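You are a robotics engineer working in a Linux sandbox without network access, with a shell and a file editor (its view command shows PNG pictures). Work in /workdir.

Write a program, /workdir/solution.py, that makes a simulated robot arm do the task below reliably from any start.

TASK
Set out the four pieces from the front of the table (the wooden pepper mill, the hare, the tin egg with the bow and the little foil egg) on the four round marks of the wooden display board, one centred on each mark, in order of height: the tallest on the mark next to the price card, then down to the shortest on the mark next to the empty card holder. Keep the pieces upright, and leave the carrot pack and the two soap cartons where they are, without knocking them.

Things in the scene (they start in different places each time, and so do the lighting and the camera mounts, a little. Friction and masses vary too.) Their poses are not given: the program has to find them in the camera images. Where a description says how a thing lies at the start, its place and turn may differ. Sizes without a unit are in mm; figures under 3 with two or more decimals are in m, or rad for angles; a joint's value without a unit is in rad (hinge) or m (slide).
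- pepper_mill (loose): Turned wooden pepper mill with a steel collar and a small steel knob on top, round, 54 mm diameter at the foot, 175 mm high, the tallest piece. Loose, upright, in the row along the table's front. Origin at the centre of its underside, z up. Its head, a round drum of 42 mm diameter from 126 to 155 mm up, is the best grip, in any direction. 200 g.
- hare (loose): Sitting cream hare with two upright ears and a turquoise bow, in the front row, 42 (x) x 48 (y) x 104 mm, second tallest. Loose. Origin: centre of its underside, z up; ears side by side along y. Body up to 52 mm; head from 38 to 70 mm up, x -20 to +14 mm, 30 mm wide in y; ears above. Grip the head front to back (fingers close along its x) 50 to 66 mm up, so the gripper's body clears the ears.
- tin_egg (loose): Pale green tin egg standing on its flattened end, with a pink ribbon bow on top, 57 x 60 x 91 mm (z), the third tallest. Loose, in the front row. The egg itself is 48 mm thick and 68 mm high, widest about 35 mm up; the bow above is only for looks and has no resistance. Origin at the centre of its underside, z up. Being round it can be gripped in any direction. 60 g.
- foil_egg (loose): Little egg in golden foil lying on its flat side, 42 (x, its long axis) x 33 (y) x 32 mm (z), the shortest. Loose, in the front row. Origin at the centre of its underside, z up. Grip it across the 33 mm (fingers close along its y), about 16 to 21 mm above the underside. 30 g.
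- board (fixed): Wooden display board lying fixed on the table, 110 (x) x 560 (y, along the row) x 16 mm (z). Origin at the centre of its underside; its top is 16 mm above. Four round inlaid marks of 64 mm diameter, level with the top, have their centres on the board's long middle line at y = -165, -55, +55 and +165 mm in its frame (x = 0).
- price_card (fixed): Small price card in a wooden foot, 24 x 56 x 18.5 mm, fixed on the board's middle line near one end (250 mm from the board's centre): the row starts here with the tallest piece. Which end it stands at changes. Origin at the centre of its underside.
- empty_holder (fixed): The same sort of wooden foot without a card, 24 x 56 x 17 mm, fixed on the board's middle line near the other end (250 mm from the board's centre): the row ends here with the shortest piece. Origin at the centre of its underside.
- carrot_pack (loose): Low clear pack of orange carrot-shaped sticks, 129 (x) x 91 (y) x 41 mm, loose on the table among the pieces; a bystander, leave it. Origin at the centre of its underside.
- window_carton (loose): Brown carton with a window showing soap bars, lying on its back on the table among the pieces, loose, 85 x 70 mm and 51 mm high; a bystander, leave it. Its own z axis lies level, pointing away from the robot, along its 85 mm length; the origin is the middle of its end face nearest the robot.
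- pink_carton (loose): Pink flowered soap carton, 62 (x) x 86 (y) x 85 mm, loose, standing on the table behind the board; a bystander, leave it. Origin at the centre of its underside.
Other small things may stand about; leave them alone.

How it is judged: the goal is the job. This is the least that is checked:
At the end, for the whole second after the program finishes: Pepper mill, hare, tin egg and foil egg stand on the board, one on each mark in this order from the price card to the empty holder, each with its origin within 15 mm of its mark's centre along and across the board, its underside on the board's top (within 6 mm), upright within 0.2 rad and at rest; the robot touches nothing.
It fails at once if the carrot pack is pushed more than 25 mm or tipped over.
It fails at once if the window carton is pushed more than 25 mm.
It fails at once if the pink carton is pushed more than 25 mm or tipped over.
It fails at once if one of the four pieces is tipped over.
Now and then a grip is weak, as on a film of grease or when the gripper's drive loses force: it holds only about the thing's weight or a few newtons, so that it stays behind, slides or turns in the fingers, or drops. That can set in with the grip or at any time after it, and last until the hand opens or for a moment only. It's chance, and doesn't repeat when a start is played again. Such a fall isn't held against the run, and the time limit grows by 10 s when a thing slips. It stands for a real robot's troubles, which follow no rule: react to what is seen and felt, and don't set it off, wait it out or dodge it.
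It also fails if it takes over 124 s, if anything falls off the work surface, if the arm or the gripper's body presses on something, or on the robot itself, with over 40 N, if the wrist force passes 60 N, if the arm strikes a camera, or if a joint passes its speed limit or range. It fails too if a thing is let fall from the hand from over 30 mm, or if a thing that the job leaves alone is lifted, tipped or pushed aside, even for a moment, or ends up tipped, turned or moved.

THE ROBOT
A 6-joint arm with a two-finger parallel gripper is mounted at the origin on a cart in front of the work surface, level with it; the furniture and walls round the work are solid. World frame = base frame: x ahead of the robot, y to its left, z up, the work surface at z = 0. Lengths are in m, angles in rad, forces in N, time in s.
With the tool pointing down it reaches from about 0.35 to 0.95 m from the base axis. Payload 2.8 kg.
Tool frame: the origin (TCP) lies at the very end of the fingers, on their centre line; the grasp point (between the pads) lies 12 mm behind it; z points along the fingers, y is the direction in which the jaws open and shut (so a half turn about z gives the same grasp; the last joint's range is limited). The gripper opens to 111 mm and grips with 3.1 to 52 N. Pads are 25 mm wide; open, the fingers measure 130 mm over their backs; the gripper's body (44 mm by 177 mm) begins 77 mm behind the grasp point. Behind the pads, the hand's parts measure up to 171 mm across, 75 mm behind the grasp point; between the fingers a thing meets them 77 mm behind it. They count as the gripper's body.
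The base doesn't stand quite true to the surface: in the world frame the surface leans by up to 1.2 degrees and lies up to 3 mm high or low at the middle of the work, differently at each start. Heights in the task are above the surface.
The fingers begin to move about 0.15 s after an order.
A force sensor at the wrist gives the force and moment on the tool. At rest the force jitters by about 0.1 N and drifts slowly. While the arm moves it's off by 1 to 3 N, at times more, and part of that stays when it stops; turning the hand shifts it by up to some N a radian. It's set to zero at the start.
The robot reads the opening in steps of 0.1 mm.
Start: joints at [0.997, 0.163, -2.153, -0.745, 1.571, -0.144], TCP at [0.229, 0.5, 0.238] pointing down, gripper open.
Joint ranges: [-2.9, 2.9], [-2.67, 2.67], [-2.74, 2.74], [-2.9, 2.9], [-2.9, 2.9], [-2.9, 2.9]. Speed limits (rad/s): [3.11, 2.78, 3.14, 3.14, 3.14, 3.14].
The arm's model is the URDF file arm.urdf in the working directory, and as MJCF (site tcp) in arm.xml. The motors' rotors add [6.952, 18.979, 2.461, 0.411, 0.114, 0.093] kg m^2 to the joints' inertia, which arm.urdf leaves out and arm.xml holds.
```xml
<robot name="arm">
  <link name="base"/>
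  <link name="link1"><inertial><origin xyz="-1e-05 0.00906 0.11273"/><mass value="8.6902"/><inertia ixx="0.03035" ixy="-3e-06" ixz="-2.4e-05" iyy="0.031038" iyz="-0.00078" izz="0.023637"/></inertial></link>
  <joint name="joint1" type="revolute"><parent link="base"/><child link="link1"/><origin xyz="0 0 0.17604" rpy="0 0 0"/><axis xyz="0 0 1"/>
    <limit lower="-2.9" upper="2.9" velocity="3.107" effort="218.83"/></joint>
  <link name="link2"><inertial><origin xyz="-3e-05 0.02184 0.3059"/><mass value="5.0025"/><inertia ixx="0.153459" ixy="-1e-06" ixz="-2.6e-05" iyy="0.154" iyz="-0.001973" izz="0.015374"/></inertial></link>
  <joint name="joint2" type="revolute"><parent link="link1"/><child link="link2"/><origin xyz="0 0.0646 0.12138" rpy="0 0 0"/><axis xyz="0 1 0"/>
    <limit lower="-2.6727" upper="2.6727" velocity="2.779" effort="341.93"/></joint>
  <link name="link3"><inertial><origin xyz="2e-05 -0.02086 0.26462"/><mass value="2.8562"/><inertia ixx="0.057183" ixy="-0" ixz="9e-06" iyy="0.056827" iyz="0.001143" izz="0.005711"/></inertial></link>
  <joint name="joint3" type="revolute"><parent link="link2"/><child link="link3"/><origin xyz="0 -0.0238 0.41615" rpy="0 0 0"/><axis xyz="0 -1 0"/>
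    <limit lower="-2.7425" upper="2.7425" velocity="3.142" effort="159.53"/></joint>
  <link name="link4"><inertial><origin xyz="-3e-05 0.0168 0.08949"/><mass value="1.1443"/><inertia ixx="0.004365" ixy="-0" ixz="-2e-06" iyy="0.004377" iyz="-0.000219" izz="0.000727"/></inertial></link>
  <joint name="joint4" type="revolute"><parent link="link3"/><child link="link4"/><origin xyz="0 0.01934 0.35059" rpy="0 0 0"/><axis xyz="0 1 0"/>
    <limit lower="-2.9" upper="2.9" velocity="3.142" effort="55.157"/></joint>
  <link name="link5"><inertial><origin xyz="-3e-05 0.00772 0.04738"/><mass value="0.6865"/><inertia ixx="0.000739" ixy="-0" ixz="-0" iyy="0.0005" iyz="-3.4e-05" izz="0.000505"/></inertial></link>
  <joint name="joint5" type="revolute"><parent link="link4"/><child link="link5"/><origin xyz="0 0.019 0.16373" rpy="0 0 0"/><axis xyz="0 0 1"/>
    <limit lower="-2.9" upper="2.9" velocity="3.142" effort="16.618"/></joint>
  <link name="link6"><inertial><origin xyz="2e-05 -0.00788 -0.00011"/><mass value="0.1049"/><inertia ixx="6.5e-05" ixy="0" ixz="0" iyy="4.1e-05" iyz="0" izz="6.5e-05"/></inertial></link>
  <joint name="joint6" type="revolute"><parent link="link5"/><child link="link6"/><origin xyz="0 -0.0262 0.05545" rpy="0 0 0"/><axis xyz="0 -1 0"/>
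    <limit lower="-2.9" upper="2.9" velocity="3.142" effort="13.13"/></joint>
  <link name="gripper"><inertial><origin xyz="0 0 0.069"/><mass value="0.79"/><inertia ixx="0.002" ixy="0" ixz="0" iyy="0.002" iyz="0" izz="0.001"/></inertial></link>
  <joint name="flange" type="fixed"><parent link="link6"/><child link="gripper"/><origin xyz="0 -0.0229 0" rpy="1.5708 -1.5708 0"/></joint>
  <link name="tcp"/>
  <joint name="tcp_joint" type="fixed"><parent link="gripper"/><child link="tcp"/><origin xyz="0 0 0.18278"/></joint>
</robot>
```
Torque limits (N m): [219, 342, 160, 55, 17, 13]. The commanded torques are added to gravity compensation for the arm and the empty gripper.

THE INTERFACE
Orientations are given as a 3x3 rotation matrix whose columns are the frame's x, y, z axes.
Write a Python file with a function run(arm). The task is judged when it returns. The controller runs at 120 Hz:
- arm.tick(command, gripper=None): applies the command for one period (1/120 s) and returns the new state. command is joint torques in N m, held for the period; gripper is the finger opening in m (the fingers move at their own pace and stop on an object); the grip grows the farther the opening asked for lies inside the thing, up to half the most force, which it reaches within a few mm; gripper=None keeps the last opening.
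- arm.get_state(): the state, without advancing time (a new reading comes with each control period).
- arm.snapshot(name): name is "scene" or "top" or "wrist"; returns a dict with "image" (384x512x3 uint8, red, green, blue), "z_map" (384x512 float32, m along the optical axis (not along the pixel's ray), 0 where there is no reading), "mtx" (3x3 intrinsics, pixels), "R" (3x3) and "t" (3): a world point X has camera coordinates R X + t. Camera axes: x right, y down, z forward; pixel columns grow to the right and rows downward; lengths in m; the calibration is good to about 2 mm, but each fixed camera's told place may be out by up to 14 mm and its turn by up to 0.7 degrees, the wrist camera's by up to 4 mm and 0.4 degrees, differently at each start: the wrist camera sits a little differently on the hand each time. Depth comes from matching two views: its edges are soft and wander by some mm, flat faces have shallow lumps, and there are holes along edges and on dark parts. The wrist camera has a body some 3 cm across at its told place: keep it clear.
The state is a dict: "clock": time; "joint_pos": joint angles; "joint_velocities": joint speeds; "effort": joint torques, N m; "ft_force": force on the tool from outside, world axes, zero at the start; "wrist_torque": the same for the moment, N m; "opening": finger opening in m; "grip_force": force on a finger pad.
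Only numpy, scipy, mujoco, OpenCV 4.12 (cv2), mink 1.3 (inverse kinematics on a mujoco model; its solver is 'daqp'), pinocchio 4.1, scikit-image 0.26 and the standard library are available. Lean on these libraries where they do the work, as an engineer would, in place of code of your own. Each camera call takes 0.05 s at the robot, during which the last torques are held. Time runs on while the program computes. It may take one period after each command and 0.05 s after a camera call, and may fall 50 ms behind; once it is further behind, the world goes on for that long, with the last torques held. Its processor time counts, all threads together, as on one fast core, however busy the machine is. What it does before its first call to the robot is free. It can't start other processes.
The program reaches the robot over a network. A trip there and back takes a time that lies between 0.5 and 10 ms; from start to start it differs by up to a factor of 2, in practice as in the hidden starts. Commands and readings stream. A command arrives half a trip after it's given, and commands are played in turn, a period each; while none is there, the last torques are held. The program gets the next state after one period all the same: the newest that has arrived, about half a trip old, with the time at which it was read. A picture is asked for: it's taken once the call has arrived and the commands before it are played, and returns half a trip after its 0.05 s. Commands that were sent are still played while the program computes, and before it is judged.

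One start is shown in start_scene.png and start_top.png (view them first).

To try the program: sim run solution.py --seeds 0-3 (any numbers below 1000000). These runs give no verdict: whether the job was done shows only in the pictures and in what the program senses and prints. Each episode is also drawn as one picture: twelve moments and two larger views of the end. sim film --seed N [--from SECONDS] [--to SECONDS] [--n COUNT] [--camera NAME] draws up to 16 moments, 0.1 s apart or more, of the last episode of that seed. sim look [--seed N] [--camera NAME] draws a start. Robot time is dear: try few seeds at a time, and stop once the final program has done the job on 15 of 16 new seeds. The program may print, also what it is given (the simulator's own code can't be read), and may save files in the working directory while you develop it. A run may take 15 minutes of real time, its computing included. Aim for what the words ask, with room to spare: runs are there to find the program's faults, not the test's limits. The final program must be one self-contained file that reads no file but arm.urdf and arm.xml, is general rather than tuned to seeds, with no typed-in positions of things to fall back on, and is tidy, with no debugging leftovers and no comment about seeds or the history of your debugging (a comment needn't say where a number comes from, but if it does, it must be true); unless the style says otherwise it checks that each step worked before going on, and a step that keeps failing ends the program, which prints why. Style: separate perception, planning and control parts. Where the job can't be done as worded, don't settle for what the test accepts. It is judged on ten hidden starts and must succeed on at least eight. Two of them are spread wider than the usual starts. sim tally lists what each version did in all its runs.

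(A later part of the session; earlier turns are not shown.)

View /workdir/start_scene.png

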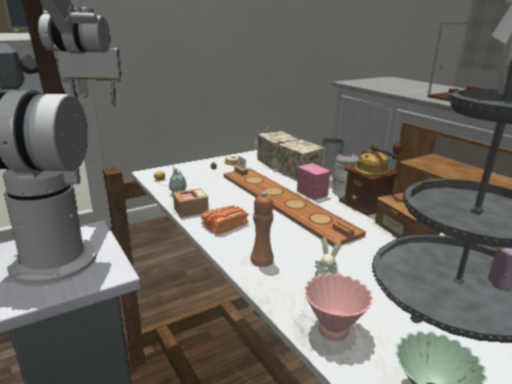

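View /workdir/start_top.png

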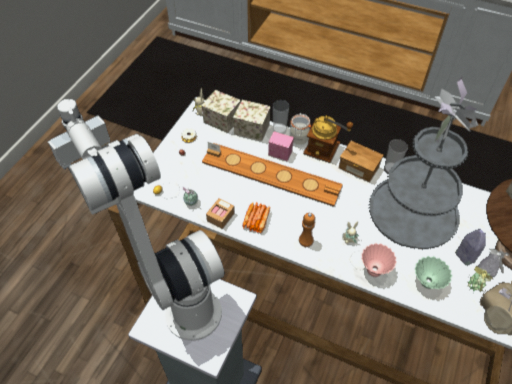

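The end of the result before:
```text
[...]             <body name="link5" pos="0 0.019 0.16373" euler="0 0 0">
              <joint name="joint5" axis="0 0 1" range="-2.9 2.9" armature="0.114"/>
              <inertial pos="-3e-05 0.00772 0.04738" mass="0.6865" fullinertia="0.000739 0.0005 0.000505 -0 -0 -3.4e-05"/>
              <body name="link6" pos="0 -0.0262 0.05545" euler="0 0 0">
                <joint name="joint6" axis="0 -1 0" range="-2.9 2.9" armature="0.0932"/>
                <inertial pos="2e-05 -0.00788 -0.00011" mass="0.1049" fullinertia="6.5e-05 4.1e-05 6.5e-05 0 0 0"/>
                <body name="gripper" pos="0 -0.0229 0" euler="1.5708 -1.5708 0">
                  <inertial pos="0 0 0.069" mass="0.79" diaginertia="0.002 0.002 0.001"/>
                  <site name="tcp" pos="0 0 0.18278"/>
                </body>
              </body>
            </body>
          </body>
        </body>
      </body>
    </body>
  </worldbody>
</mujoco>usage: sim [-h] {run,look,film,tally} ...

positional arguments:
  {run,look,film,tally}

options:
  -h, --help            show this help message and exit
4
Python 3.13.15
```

```bash
cd /workdir; sim run --help; sim look --help; sim film --help; sim tally --help; for s in 1 2 3 4; do sim look --seed $s; done; ls pics
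```

```text
usage: sim run [-h] [--seeds SEEDS] [--film] program

positional arguments:
  program

options:
  -h, --help     show this help message and exit
  --seeds SEEDS
  --film
usage: sim look [-h] [--seed SEED] [--camera CAMERA]

options:
  -h, --help       show this help message and exit
  --seed SEED
  --camera CAMERA
usage: sim film [-h] [--seed SEED] [--from START] [--to STOP] [--n N]
                [--camera CAMERA]

options:
  -h, --help       show this help message and exit
  --seed SEED
  --from START
  --to STOP
  --n N
  --camera CAMERA
usage: sim tally [-h] [program]

positional arguments:
  program

options:
  -h, --help  show this help message and exit
picture: /workdir/pics/look_1.png
picture: /workdir/pics/look_2.png
picture: /workdir/pics/look_3.png
picture: /workdir/pics/look_4.png
look_1.png
look_2.png
look_3.png
look_4.png
```

View /workdir/pics/look_1.png

View /workdir/pics/look_2.png

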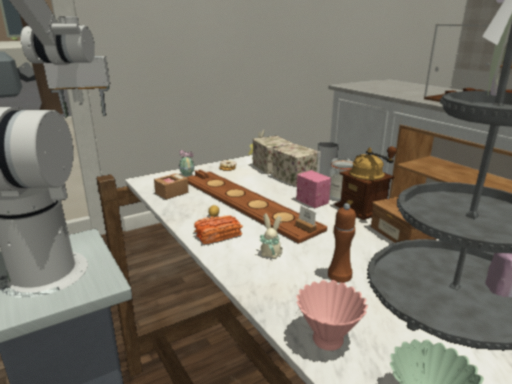

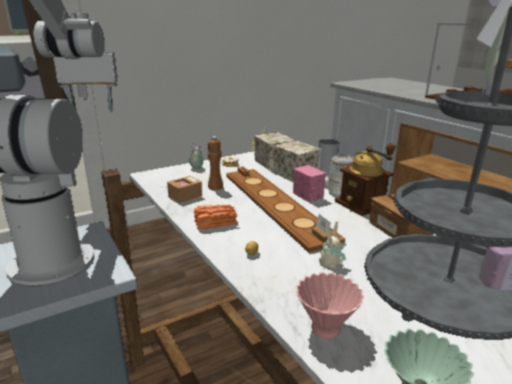

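```bash
cd /workdir; mkdir -p dev data; cat > dev/probe0.py <<'E'
import numpy as np, pickle, time, os
def run(arm):
    s=arm.get_state(); print(s)
    out={'state':s}
    for n in ('scene','top','wrist'):
        out[n]=arm.snapshot(n)
        print(n,out[n]['mtx'],out[n]['R'],-out[n]['R'].T@out[n]['t'],arm.get_state()['clock'])
    for i in range(10):
        s=arm.tick(np.zeros(6)); print(s['clock'],s['joint_pos'],s['joint_velocities'],s['effort'])
    pickle.dump(out,open('/workdir/data/p0_%d.pkl'%int(time.time()*1000),'wb'))
E
sim run dev/probe0.py --seeds 0; ls data
```

```text
seed 0: ran (1.54 s)
  peaks (forces smoothed over 0.04 s; joint_speed as a share of its limit): {'wrist_N': 0.02, 'joint_speed': 0.0}
  printed:
    {'clock': 0.0, 'joint_pos': array([ 0.99659825,  0.16308278, -2.15381993, -0.74449213,  1.5708021 ,
           -0.14441043]), 'joint_velocities': array([ 8.99827843e-04, -5.20127104e-04, -1.81757851e-03, -7.54252431e-04,
           -1.49740867e-03, -5.88459899e-05]), 'effort': array([-8.01731661e-02, -2.30559484e+01,  1.64881341e+01, -4.35994092e+00,
           -6.34626088e-03,  1.90981640e-03]), 'ft_force': array([0., 0., 0.]), 'wrist_torque': array([-4.11421788e-05, -5.78883600e-04,  3.50172710e-04]), 'grip_force': 0.0, 'opening': 0.110999}
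    scene [[409.78530622   0.         250.14496472]
     [  0.         409.78530622 194.83174348]
     [  0.           0.           1.        ]] [[ 0.85059458 -0.52416277 -0.04174027]
     [-0.2326982  -0.30405098 -0.92379898]
     [ 0.47152986  0.79549129 -0.38059585]] [-0.02443601 -0.93744761  0.51448207] 0.05
    top [[522.34336189   0.         256.33620316]
     [  0.         522.34336189 186.03745868]
     [  0.           0.           1.        ]] [[ 0.40661756 -0.91355771 -0.00862944]
     [-0.71611657 -0.31284427 -0.62394352]
     [ 0.56730875  0.25988608 -0.78142179]] [-0.5503211  -0.47562021  1.59732348] 0.1083
    wrist [[328.77581577   0.         254.9809405 ]
     [  0.         328.77581577 191.00740843]
     [  0.           0.           1.        ]] [[ 9.09128262e-01 -4.16516251e-01 -1.23138802e-04]
     [-4.00704849e-01 -8.74697389e-01  2.72653814e-01]
     [-1.13672454e-01 -2.47827946e-01 -9.62112198e-01]] [0.27125809 0.5638436  0.40100145] 0.1583
    0.1667 [ 0.99659831  0.16309233 -2.15382887 -0.74450103  1.5708065  -0.14440486] [-0.00010709 -0.00026436  0.00148824  0.00136193  0.00075366  0.00077201] [-8.02109528e-02 -2.30647948e+01  1.65929026e+01 -4.35599682e+00
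     -3.05339564e-03 -2.30738172e-03]
    0.175 [ 0.99659703  0.16308408 -2.15382518 -0.74449205  1.57080234 -0.14439849] [-0.00190441  0.00033155  0.00034612  0.0003703   0.00032543 -0.00022256] [-8.66771981e-02 -2.30648753e+01  1.65900851e+01 -4.35767251e+00
     -1.36524280e-02 -4.39654731e-04]
    0.1833 [ 0.99660917  0.16308894 -2.15383203 -0.74449661  1.57080252 -0.14439571] [ 1.02513672e-03  2.78010357e-04 -2.48849331e-04 -1.76059778e-03
     -8.79203007e-04 -2.39055643e-05] [-8.42457194e-02 -2.30654928e+01  1.65919317e+01 -4.36000875e+00
     -1.29382453e-02 -8.18883823e-03]
    0.1917 [ 0.99660296  0.16308297 -2.15382408 -0.744494    1.57080335 -0.14440118] [-9.16589832e-04  6.24095823e-04  5.92686209e-05 -1.31235260e-03
      9.74164182e-04 -5.18265112e-04] [-8.54362371e-02 -2.30702823e+01  1.65929812e+01 -4.35687260e+00
     -6.76097599e-03 -2.03928947e-03]
    0.2 [ 0.99660048  0.16309223 -2.1538285  -0.74449721  1.57080205 -0.14439935] [-0.00119769  0.00094358  0.00116532  0.00028719  0.0010064   0.00119905] [-7.82642368e-02 -2.30660996e+01  1.65956820e+01 -4.36119282e+00
     -5.26517694e-03 -1.16162124e-02]
    0.2083 [ 0.9966088   0.16308685 -2.15382639 -0.7444952   1.57080455 -0.14440025] [ 8.14240933e-04  1.59961227e-04  5.65778898e-04  7.35054174e-04
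     -6.58395046e-04  6.80354977e-05] [-8.84216720e-02 -2.30716644e+01  1.65926305e+01 -4.36557783e+00
     -1.49487882e-02  1.69990559e-03]
    0.2167 [ 0.99659815  0.16309003 -2.15382331 -0.74449516  1.57080393 -0.14440176] [-0.00160628 -0.00058653  0.00067295 -0.00066875 -0.00091477 -0.00092378] [-7.86213219e-02 -2.30733437e+01  1.65957991e+01 -4.34867045e+00
     -4.48675263e-03  1.41054444e-03]
    0.225 [ 0.99660252  0.16308197 -2.15382643 -0.74449356  1.57079696 -0.14440126] [-0.00023673  0.00073762 -0.000544   -0.00177122 -0.00038109  0.00078   ] [-7.72384955e-02 -2.30690928e+01  1.66054510e+01 -4.35110849e+00
     -1.28400737e-02 -1.31264501e-04]
    0.2333 [ 0.99660048  0.16308621 -2.15382885 -0.74449906  1.57080945 -0.14440276] [-6.07443392e-04  4.67890952e-04 -8.23284402e-05  1.21200294e-05
      4.91098289e-04  2.87745711e-04] [-8.51233436e-02 -2.30719616e+01  1.65939962e+01 -4.35825619e+00
     -2.70452874e-03 -2.97055107e-03]
    0.2417 [ 0.99660426  0.1630839  -2.15382703 -0.74449591  1.57080528 -0.14440698] [-0.00012695 -0.00071969  0.0009739   0.00115788  0.00057016  0.00166011] [-7.52474475e-02 -2.30719937e+01  1.65951579e+01 -4.36367626e+00
     -6.32154654e-04  2.07663415e-03]
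seed 0 drawn, picture: /workdir/pics/film_1_0.png
1 run
p0_1799215074414.pkl
```

```bash
cd /workdir; cat > dev/v0.py <<'E'
import numpy as np, pickle, glob, cv2, mujoco
np.set_printoptions(precision=4,suppress=True)
d=pickle.load(open(glob.glob('data/p0*')[0],'rb'))
m=mujoco.MjModel.from_xml_path('arm.xml'); D=mujoco.MjData(m)
D.qpos[:]=d['state']['joint_pos']; mujoco.mj_forward(m,D)
p=D.site_xpos[0]; R=D.site_xmat[0].reshape(3,3); print(p,R)
w=d['wrist']; c=-w['R'].T@w['t']; print('cam in tool',R.T@(c-p), R.T@w['R'].T)
print(D.xpos)
def cloud(s):
    z=s['z_map'];K=s['mtx'];v,u=np.mgrid[:384,:512]
    P=np.stack([(u-K[0,2])/K[0,0]*z,(v-K[1,2])/K[1,1]*z,z],-1)
    return (P-s['t'])@s['R']
rows=[]
for n in ('scene','top','wrist'):
    s=d[n];P=cloud(s)
    h=cv2.applyColorMap(np.clip((P[...,2]+0.03)/0.2*255,0,255).astype(np.uint8),cv2.COLORMAP_TURBO); h[s['z_map']==0]=0
    rows.append(np.hstack([s['image'][...,::-1],h]))
cv2.imwrite('pics/v0.png',cv2.resize(np.vstack(rows),None,fx=1.4,fy=1.4))
# ortho
img=np.zeros((900,1600,3),np.uint8)
for n in ('top',):
    s=d[n];P=cloud(s);ok=(s['z_map']>0)&(P[...,2]>-0.05)
    for X,c in sorted(zip(P[ok].tolist(),s['image'][ok].tolist()),key=lambda a:a[0][2]):
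        cv2.circle(img,(int(800-X[1]*1000),int(1100-X[0]*1000)),3,c[::-1],-1)
for x in np.arange(.2,1.1,.1): cv2.line(img,(0,int(1100-x*1000)),(1600,int(1100-x*1000)),(0,255,0),1); cv2.putText(img,'%.1f'%x,(0,int(1100-x*1000)),0,.5,(0,255,255))
for y in np.arange(-.8,.8,.1): cv2.line(img,(int(800-y*1000),0),(int(800-y*1000),900),(0,255,0),1); cv2.putText(img,'%.1f'%y,(int(800-y*1000),890),0,.5,(0,255,255))
cv2.imwrite('pics/v1.png',img)
E
python dev/v0.py
```

View /workdir/pics/v0.png

View /workdir/pics/v1.png

```text
[0.2289 0.4996 0.2378] [[ 0.4167  0.9091 -0.0009]
 [ 0.9091 -0.4167 -0.0014]
 [-0.0016 -0.0002 -1.    ]]
cam in tool [ 0.0758  0.0117 -0.1633] [[ 0.0002 -0.9625 -0.2711]
 [ 1.      0.0001  0.0002]
 [-0.0001 -0.2711  0.9625]]
[[ 0.      0.      0.    ]
 [ 0.      0.      0.176 ]
 [-0.0542  0.0351  0.2974]
 [ 0.0024  0.0789  0.708 ]
 [ 0.126   0.3056  0.4701]
 [ 0.199   0.4534  0.4698]
 [ 0.2291  0.4999  0.4435]
 [ 0.2291  0.4998  0.4206]]
```

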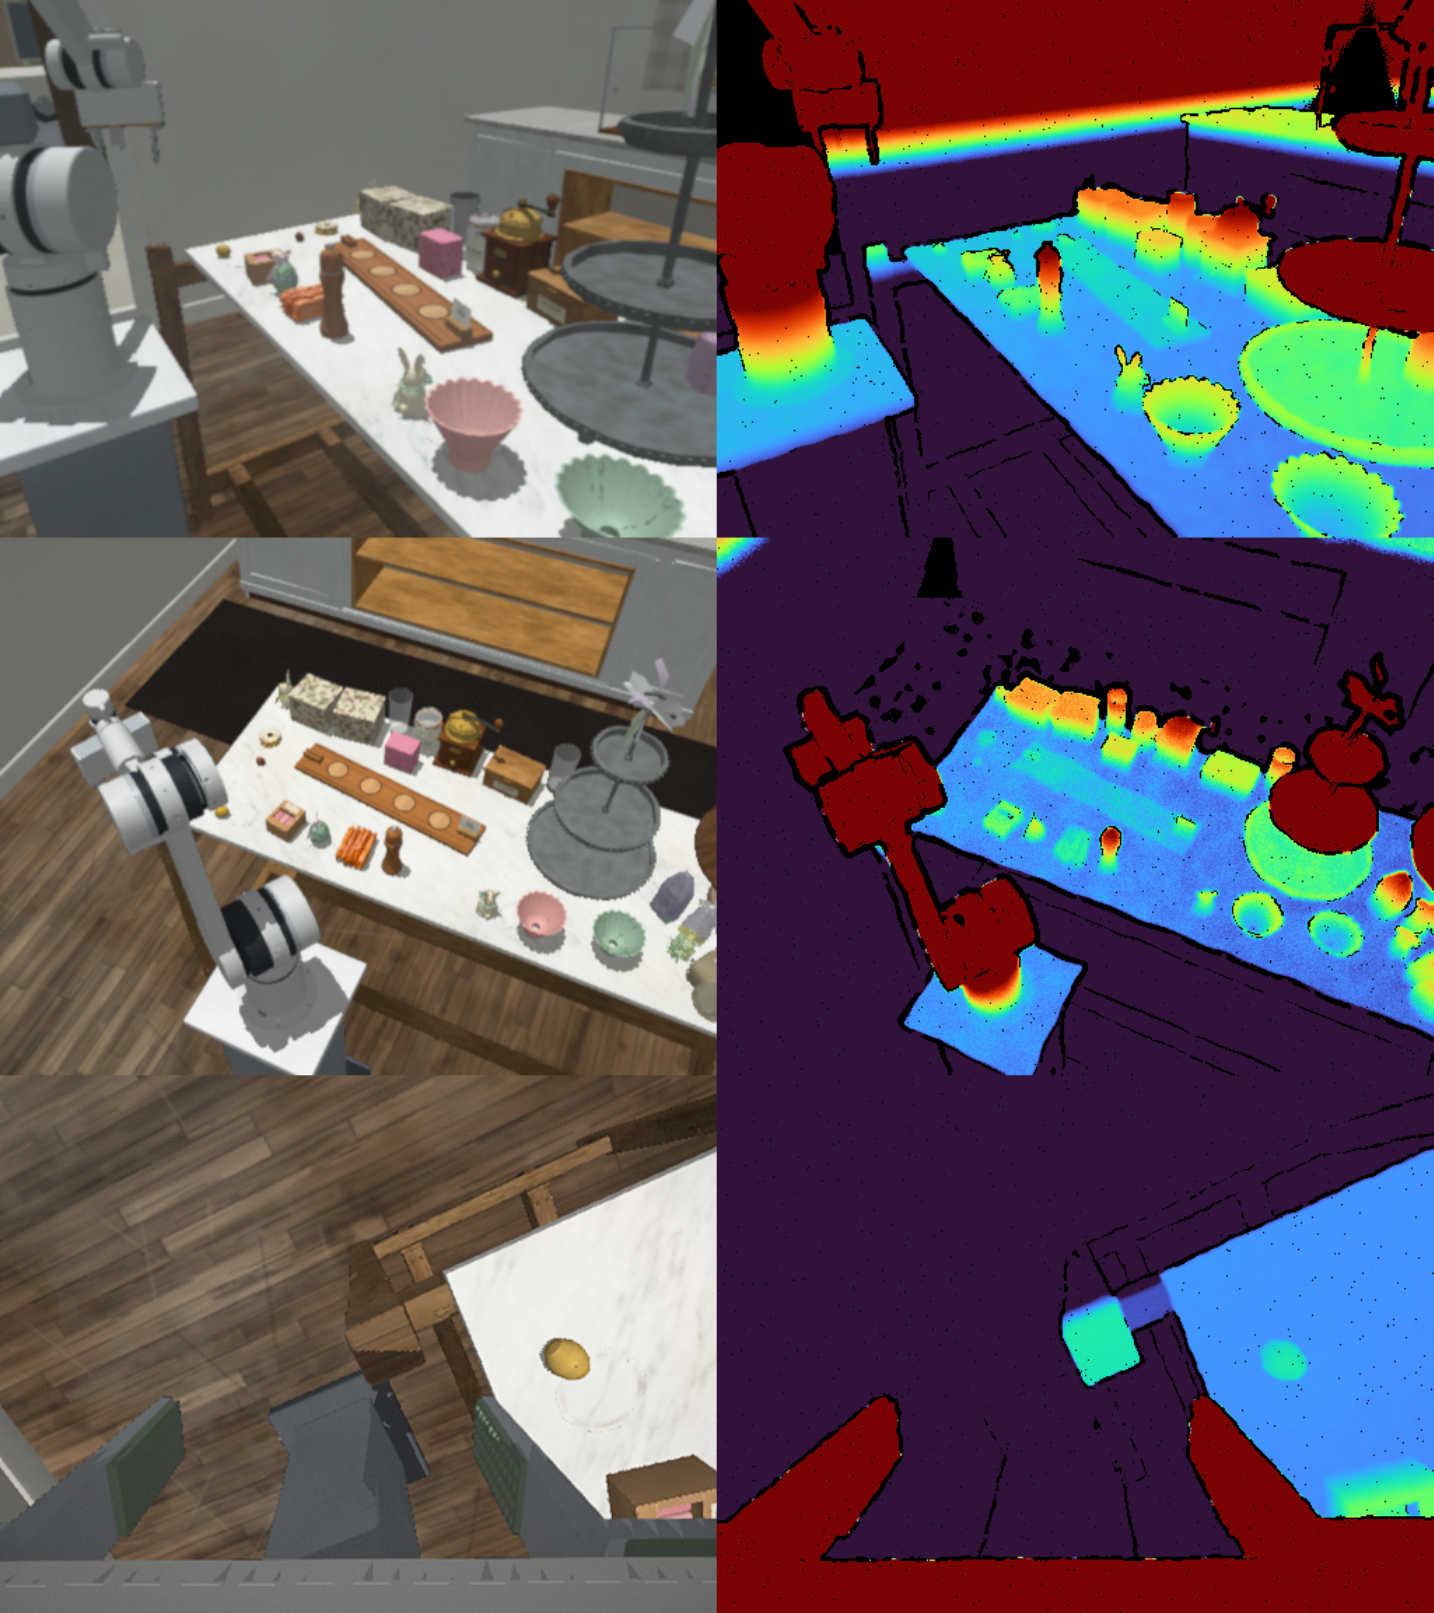

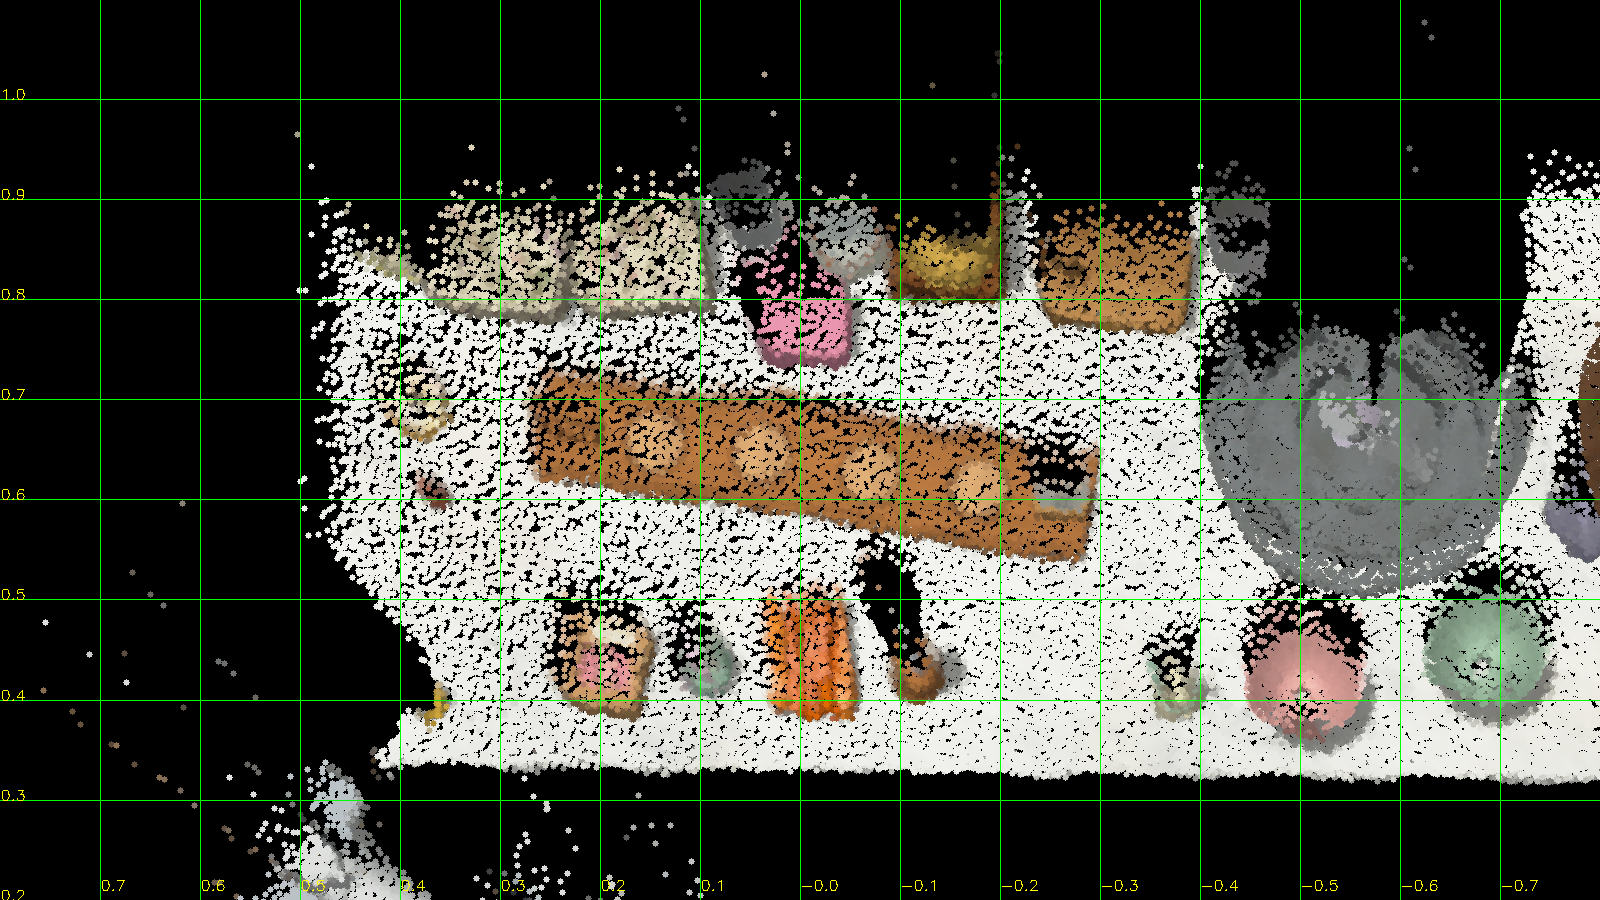

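```bash
cd /workdir; for s in $(seq 1 24); do sim look --seed $s --camera top >/dev/null; done; ls pics; python - <<'E'
import cv2,numpy as np,glob
for k in range(2):
    ims=[]
    for s in range(1+12*k,13+12*k):
        f=sorted(glob.glob(f'pics/look_{s}_top.png')+glob.glob(f'pics/look_{s}.png'))[-1]
        im=cv2.imread(f); im=cv2.resize(im[80:300,120:440],None,fx=2,fy=2,interpolation=cv2.INTER_CUBIC); cv2.putText(im,str(s),(5,30),0,1,(0,255,255),2); ims.append(im)
    cv2.imwrite(f'pics/m{k}.png',np.vstack([np.hstack(ims[i:i+3]) for i in range(0,12,3)]))
E
```

View /workdir/pics/m0.png

View /workdir/pics/m1.png

```text
film_1_0.png
look_1.png
look_10.png
look_11.png
look_12.png
look_13.png
look_14.png
look_15.png
look_16.png
look_17.png
look_18.png
look_19.png
look_2.png
look_20.png
look_21.png
look_22.png
look_23.png
look_24.png
look_25.png
look_26.png
look_27.png
look_28.png
look_3.png
look_4.png
look_5.png
look_6.png
look_7.png
look_8.png
look_9.png
v0.png
v1.png
```

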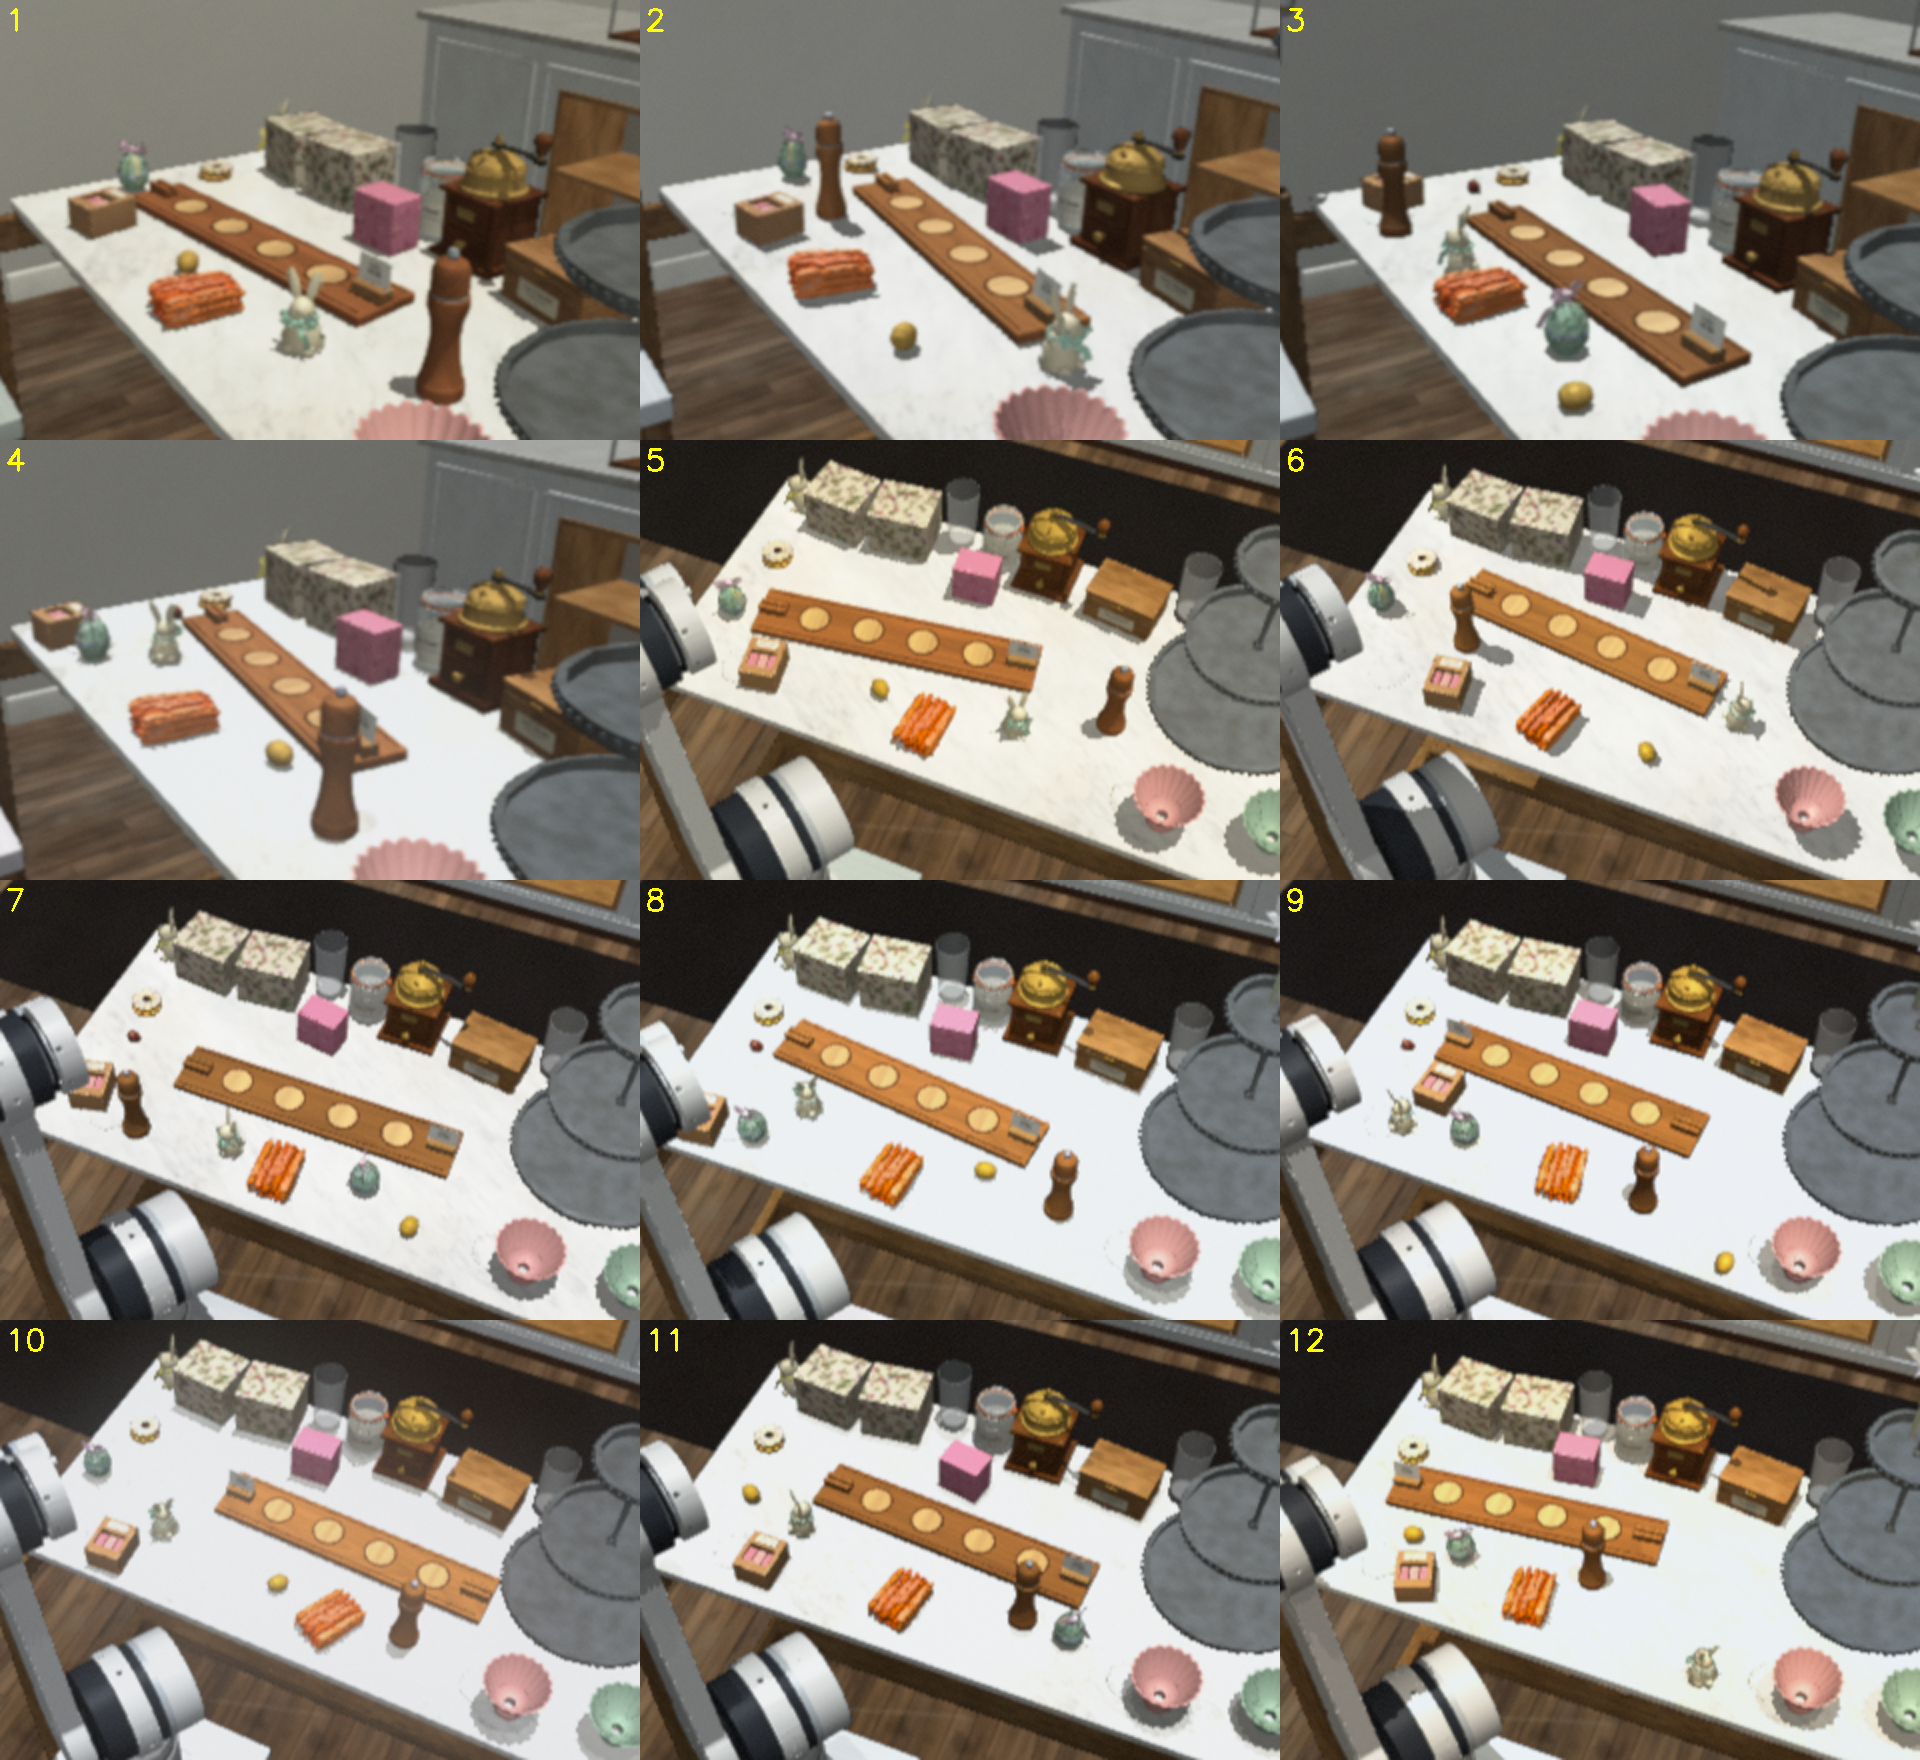

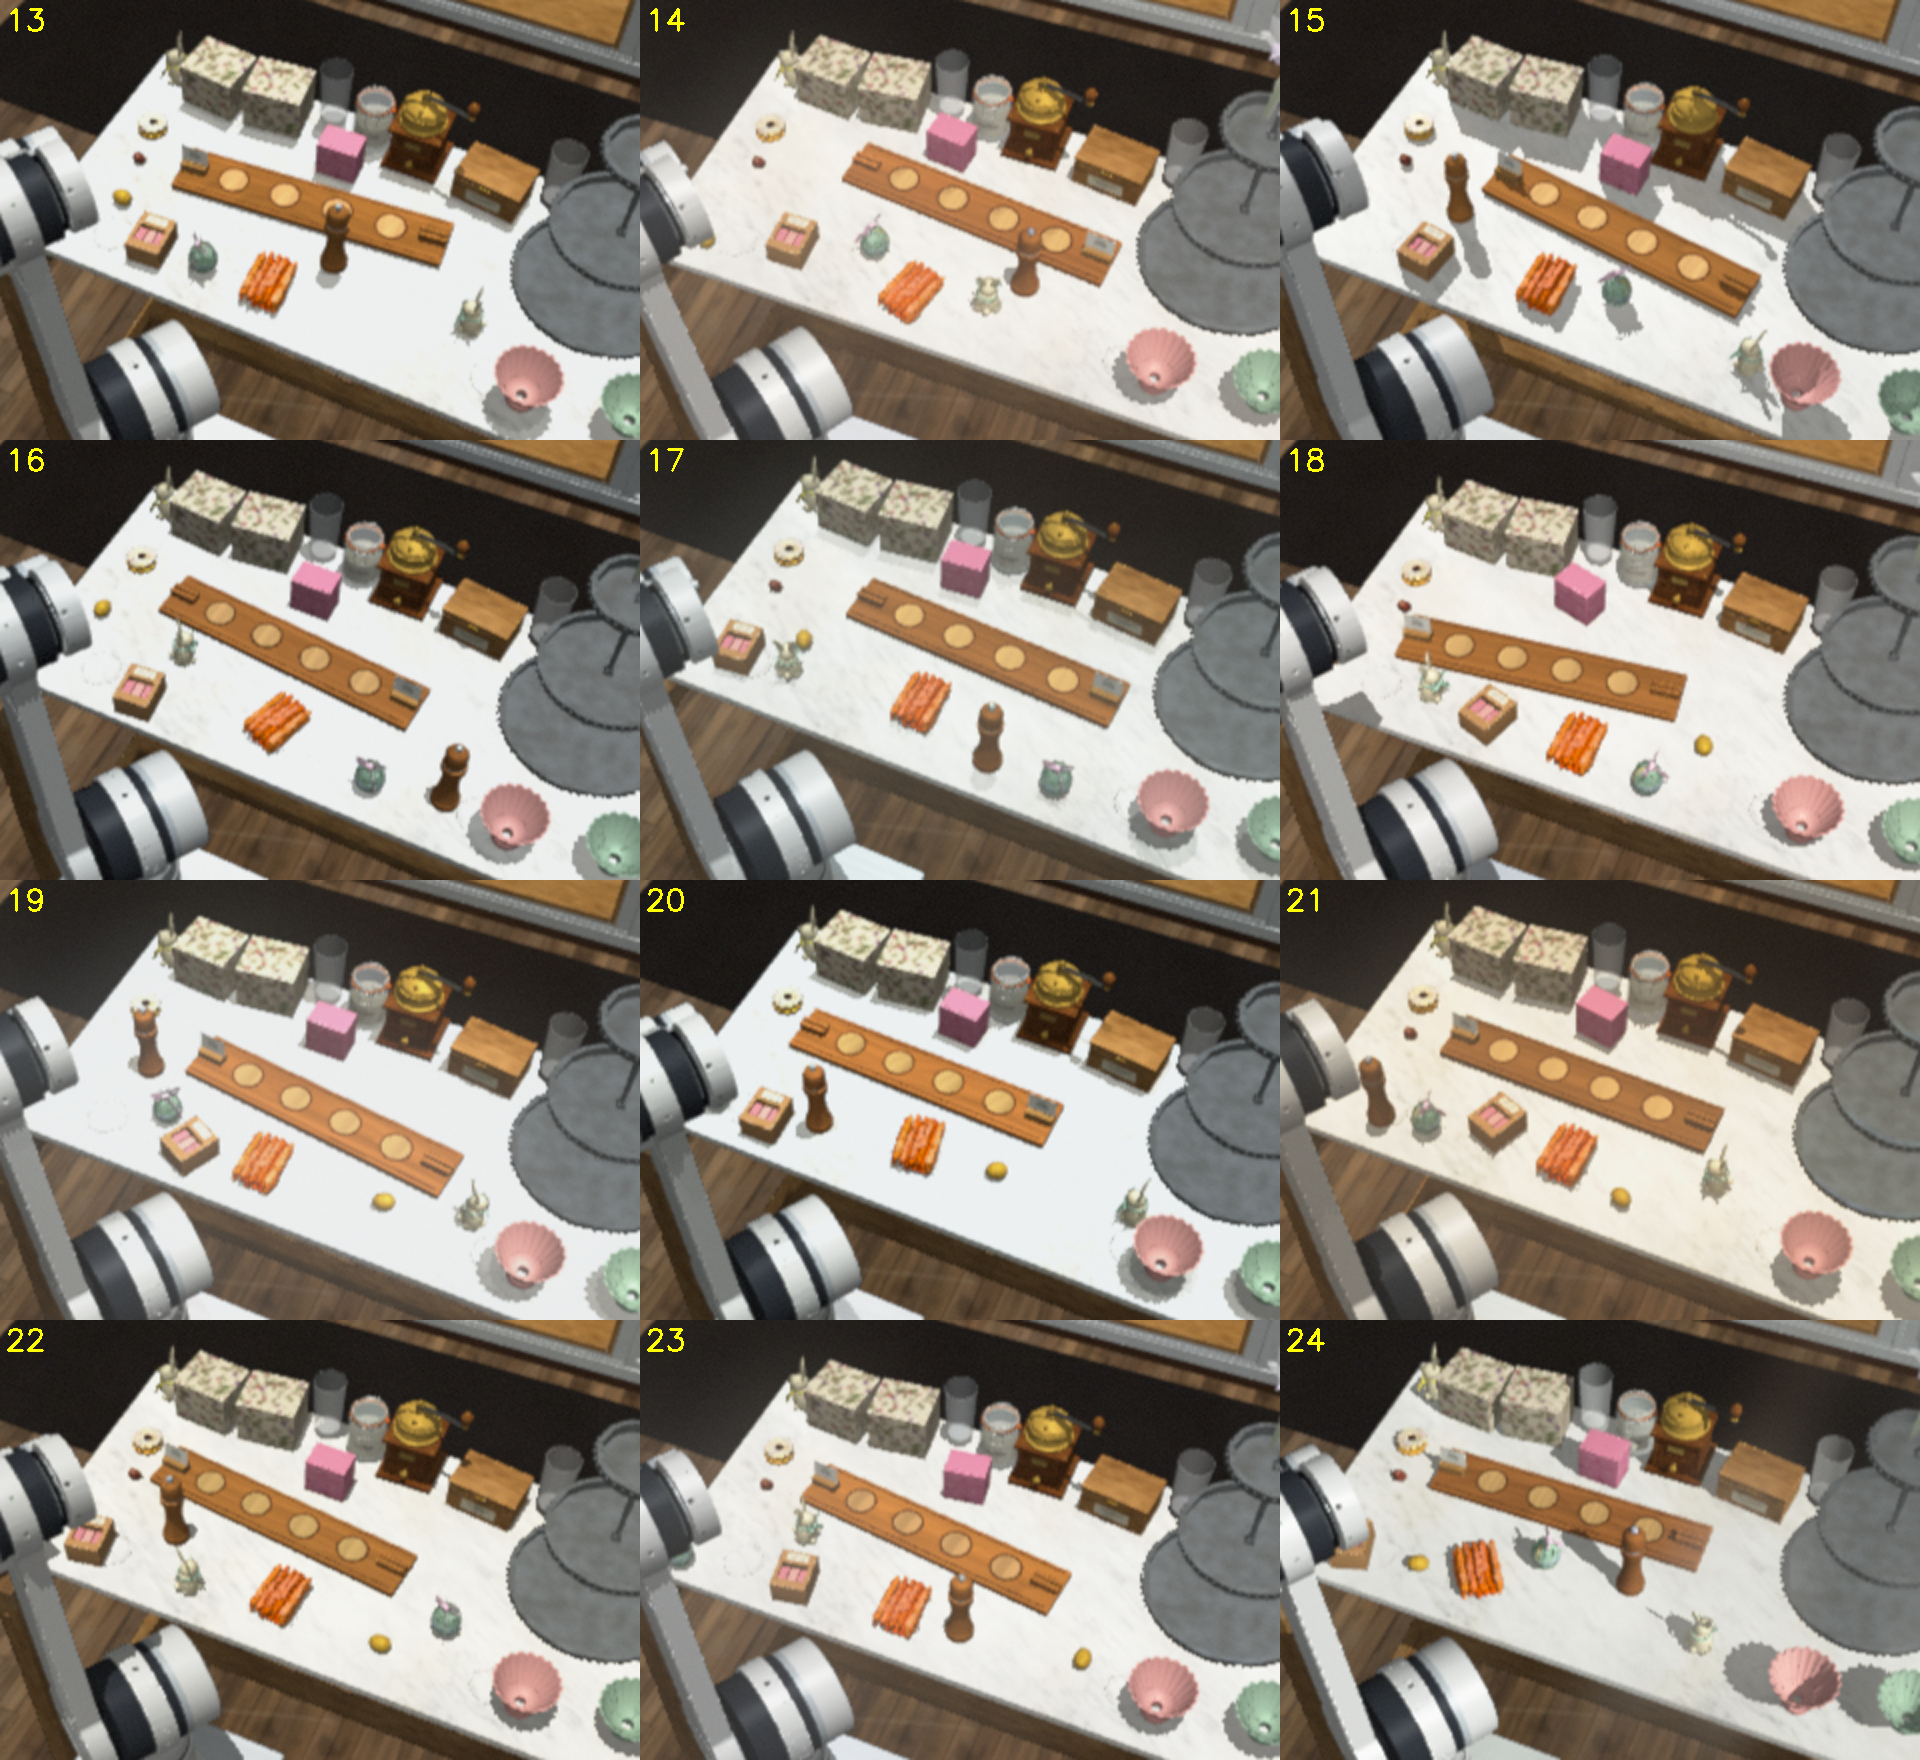

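```bash
cd /workdir; cat > dev/v1.py <<'E'
exec(open('dev/v0.py').read().split('rows=[]')[0])
img=np.zeros((1000,1800,3),np.uint8)
for n in ('top','scene'):
    s=d[n];P=cloud(s);ok=(s['z_map']>0)&(P[...,2]>-0.05)&(P[...,0]>0.3)&(P[...,0]<1.0)
    for X,c in zip(P[ok].tolist(),s['image'][ok].tolist()):
        cv2.circle(img,(int(700-X[1]*1000),int(900-X[2]*1000)),1,(255,255,255) if n=='top' else (0,160,255),-1)
for x in np.arange(0,.9,.1): cv2.line(img,(0,int(900-x*1000)),(1800,int(900-x*1000)),(0,255,0),1); cv2.putText(img,'%.1f'%x,(0,int(900-x*1000)),0,.5,(0,255,255))
for y in np.arange(-1,.8,.1): cv2.line(img,(int(700-y*1000),0),(int(700-y*1000),900),(0,255,0),1); cv2.putText(img,'%.1f'%y,(int(700-y*1000),990),0,.5,(0,255,255))
cv2.imwrite('pics/v1.png',img)
E
python dev/v1.py >/dev/null
cat > dev/probe1.py <<'E'
import numpy as np, pickle, time, mujoco, mink
from scipy.spatial.transform import Rotation as Rot, Slerp
DT=1/120
model=mujoco.MjModel.from_xml_path('arm.xml'); data=mujoco.MjData(model)
conf=mink.Configuration(model); task=mink.FrameTask('tcp','site',1.0,0.3)
def down(yaw):
    c,s=np.cos(yaw),np.sin(yaw); return np.array([[c,s,0],[s,-c,0],[0,0,-1.]])
def ik(p,R,q):
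    conf.update(q); task.set_target(mink.SE3.from_rotation_and_translation(mink.SO3.from_matrix(R),p))
    for i in range(20):
        if np.abs(task.compute_error(conf)).max()<2e-5: break
        conf.integrate_inplace(mink.solve_ik(conf,[task],1.0,'daqp',1e-8,limits=[]),1.0)
    return conf.q.copy()
def fk(q):
    data.qpos[:]=q; mujoco.mj_kinematics(model,data); return data.site_xpos[0].copy(),data.site_xmat[0].reshape(3,3).copy()
class C:
    def __init__(s,arm):
        s.arm=arm; s.s=arm.get_state(); s.q=s.s['joint_pos'].copy(); s.I=np.zeros(6); s.log=[]; s.g=0.111; s.M=np.zeros((6,6)); s.prev=[s.q.copy(),np.zeros(6)]
    def step(s,q,v,a):
        st=s.s; data.qpos[:]=st['joint_pos']; data.qvel[:]=0; mujoco.mj_forward(model,data); g=data.qfrc_bias.copy()
        e=s.prev[0]-st['joint_pos']; ed=s.prev[1]-st['joint_velocities']
        data.qvel[:]=v; mujoco.mj_forward(model,data); c=data.qfrc_bias-g
        def Mx(x):
            r=np.zeros(6); mujoco.mj_mulM(model,data,r,x); return r
        s.I+=Mx(e)*1500*DT
        tau=Mx(a+350*e+30*ed)+c+s.I
        s.s=s.arm.tick(tau,s.g); s.prev=[q,v]; s.q=q
        s.log.append(np.r_[s.s['clock'],q,v,a,s.s['joint_pos'],s.s['joint_velocities'],tau,s.s['effort'],g,s.s['ft_force'],s.s['wrist_torque'],s.s['opening'],s.s['grip_force']])
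    def hold(s,T):
        for i in range(int(T/DT)): s.step(s.q,np.zeros(6),np.zeros(6))
    def move(s,p,R,v=0.35,w=1.3,blend=0.45):
        p0,R0=fk(s.q); p=np.array(p); n=int(max(np.linalg.norm(p-p0)/0.04,Rot.from_matrix(R0.T@R).magnitude()/0.2))+2
        sl=Slerp([0,1],Rot.from_matrix([R0,R])); Q=[s.q]
        for u in np.linspace(0,1,n)[1:]: Q.append(ik(p0+u*(p-p0),sl(u).as_matrix(),Q[-1]))
        Q=np.array(Q); dt=np.maximum(np.linalg.norm(p-p0)/(n-1)/v,np.abs(np.diff(Q,axis=0)).max(1)/w); t=np.r_[0,np.cumsum(dt)]
        k=np.hanning(int(blend/DT)); k/=k.sum()
        tt=np.arange(-blend,t[-1]+blend,DT)
        X=np.stack([np.convolve(np.interp(tt,t,Q[:,j]),k,'valid') for j in range(6)],1); V=np.gradient(X,DT,axis=0); A=np.gradient(V,DT,axis=0)
        for x,vv,a in zip(X,V,A): s.step(x,vv,a)
    def snap(s,n='wrist'):
        s.hold(0.3); r=s.arm.snapshot(n); r['q']=s.s['joint_pos']; r['name']=n; r['opening']=s.s['opening']; s.hold(0.03); return r
def run(arm):
    c=C(arm); V=[]
    V.append(c.snap())
    for p,yaw in (((0.5,0.32,0.3),0),((0.56,0.0,0.3),0),((0.5,-0.24,0.3),0)):
        c.move(p,down(yaw)); V.append(c.snap())
    c.move((0.5,-0.08,0.3),down(-1.57)); V.append(c.snap())
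    c.move((0.5,0.08,0.3),down(0)); c.move((0.5,0.15,0.3),down(1.57)); V.append(c.snap())
    c.move((0.3,0.45,0.3),down(0.6)); V.append(c.snap('top')); V.append(c.snap('scene'))
    for y in (0.36,0.18,0,-0.18,-0.33):
        c.move((0.44,y,0.22),down(0)); V.append(c.snap())
    c.g=0.05; c.hold(1.0); V.append(c.snap()); c.g=0.0; c.hold(1.0); V.append(c.snap())
    pickle.dump((V,np.array(c.log)),open('/workdir/data/p1_%d.pkl'%int(time.time()*1000),'wb'))
E
sim run dev/probe1.py --seeds 0,10 2>&1 | tail -20; ls data
```

View /workdir/pics/v1.png

```text
seed 0: ran (24.37 s)
  peaks (forces smoothed over 0.04 s; joint_speed as a share of its limit): {'wrist_N': 1.59, 'joint_speed': 0.45}
seed 10: ran (24.35 s)
  peaks (forces smoothed over 0.04 s; joint_speed as a share of its limit): {'wrist_N': 1.57, 'joint_speed': 0.45}
seed 0 drawn, picture: /workdir/pics/film_3_0.png
seed 10 drawn, picture: /workdir/pics/film_3_10.png
2 run
p0_1799215074414.pkl
p1_1799215295677.pkl
p1_1799215295725.pkl
```

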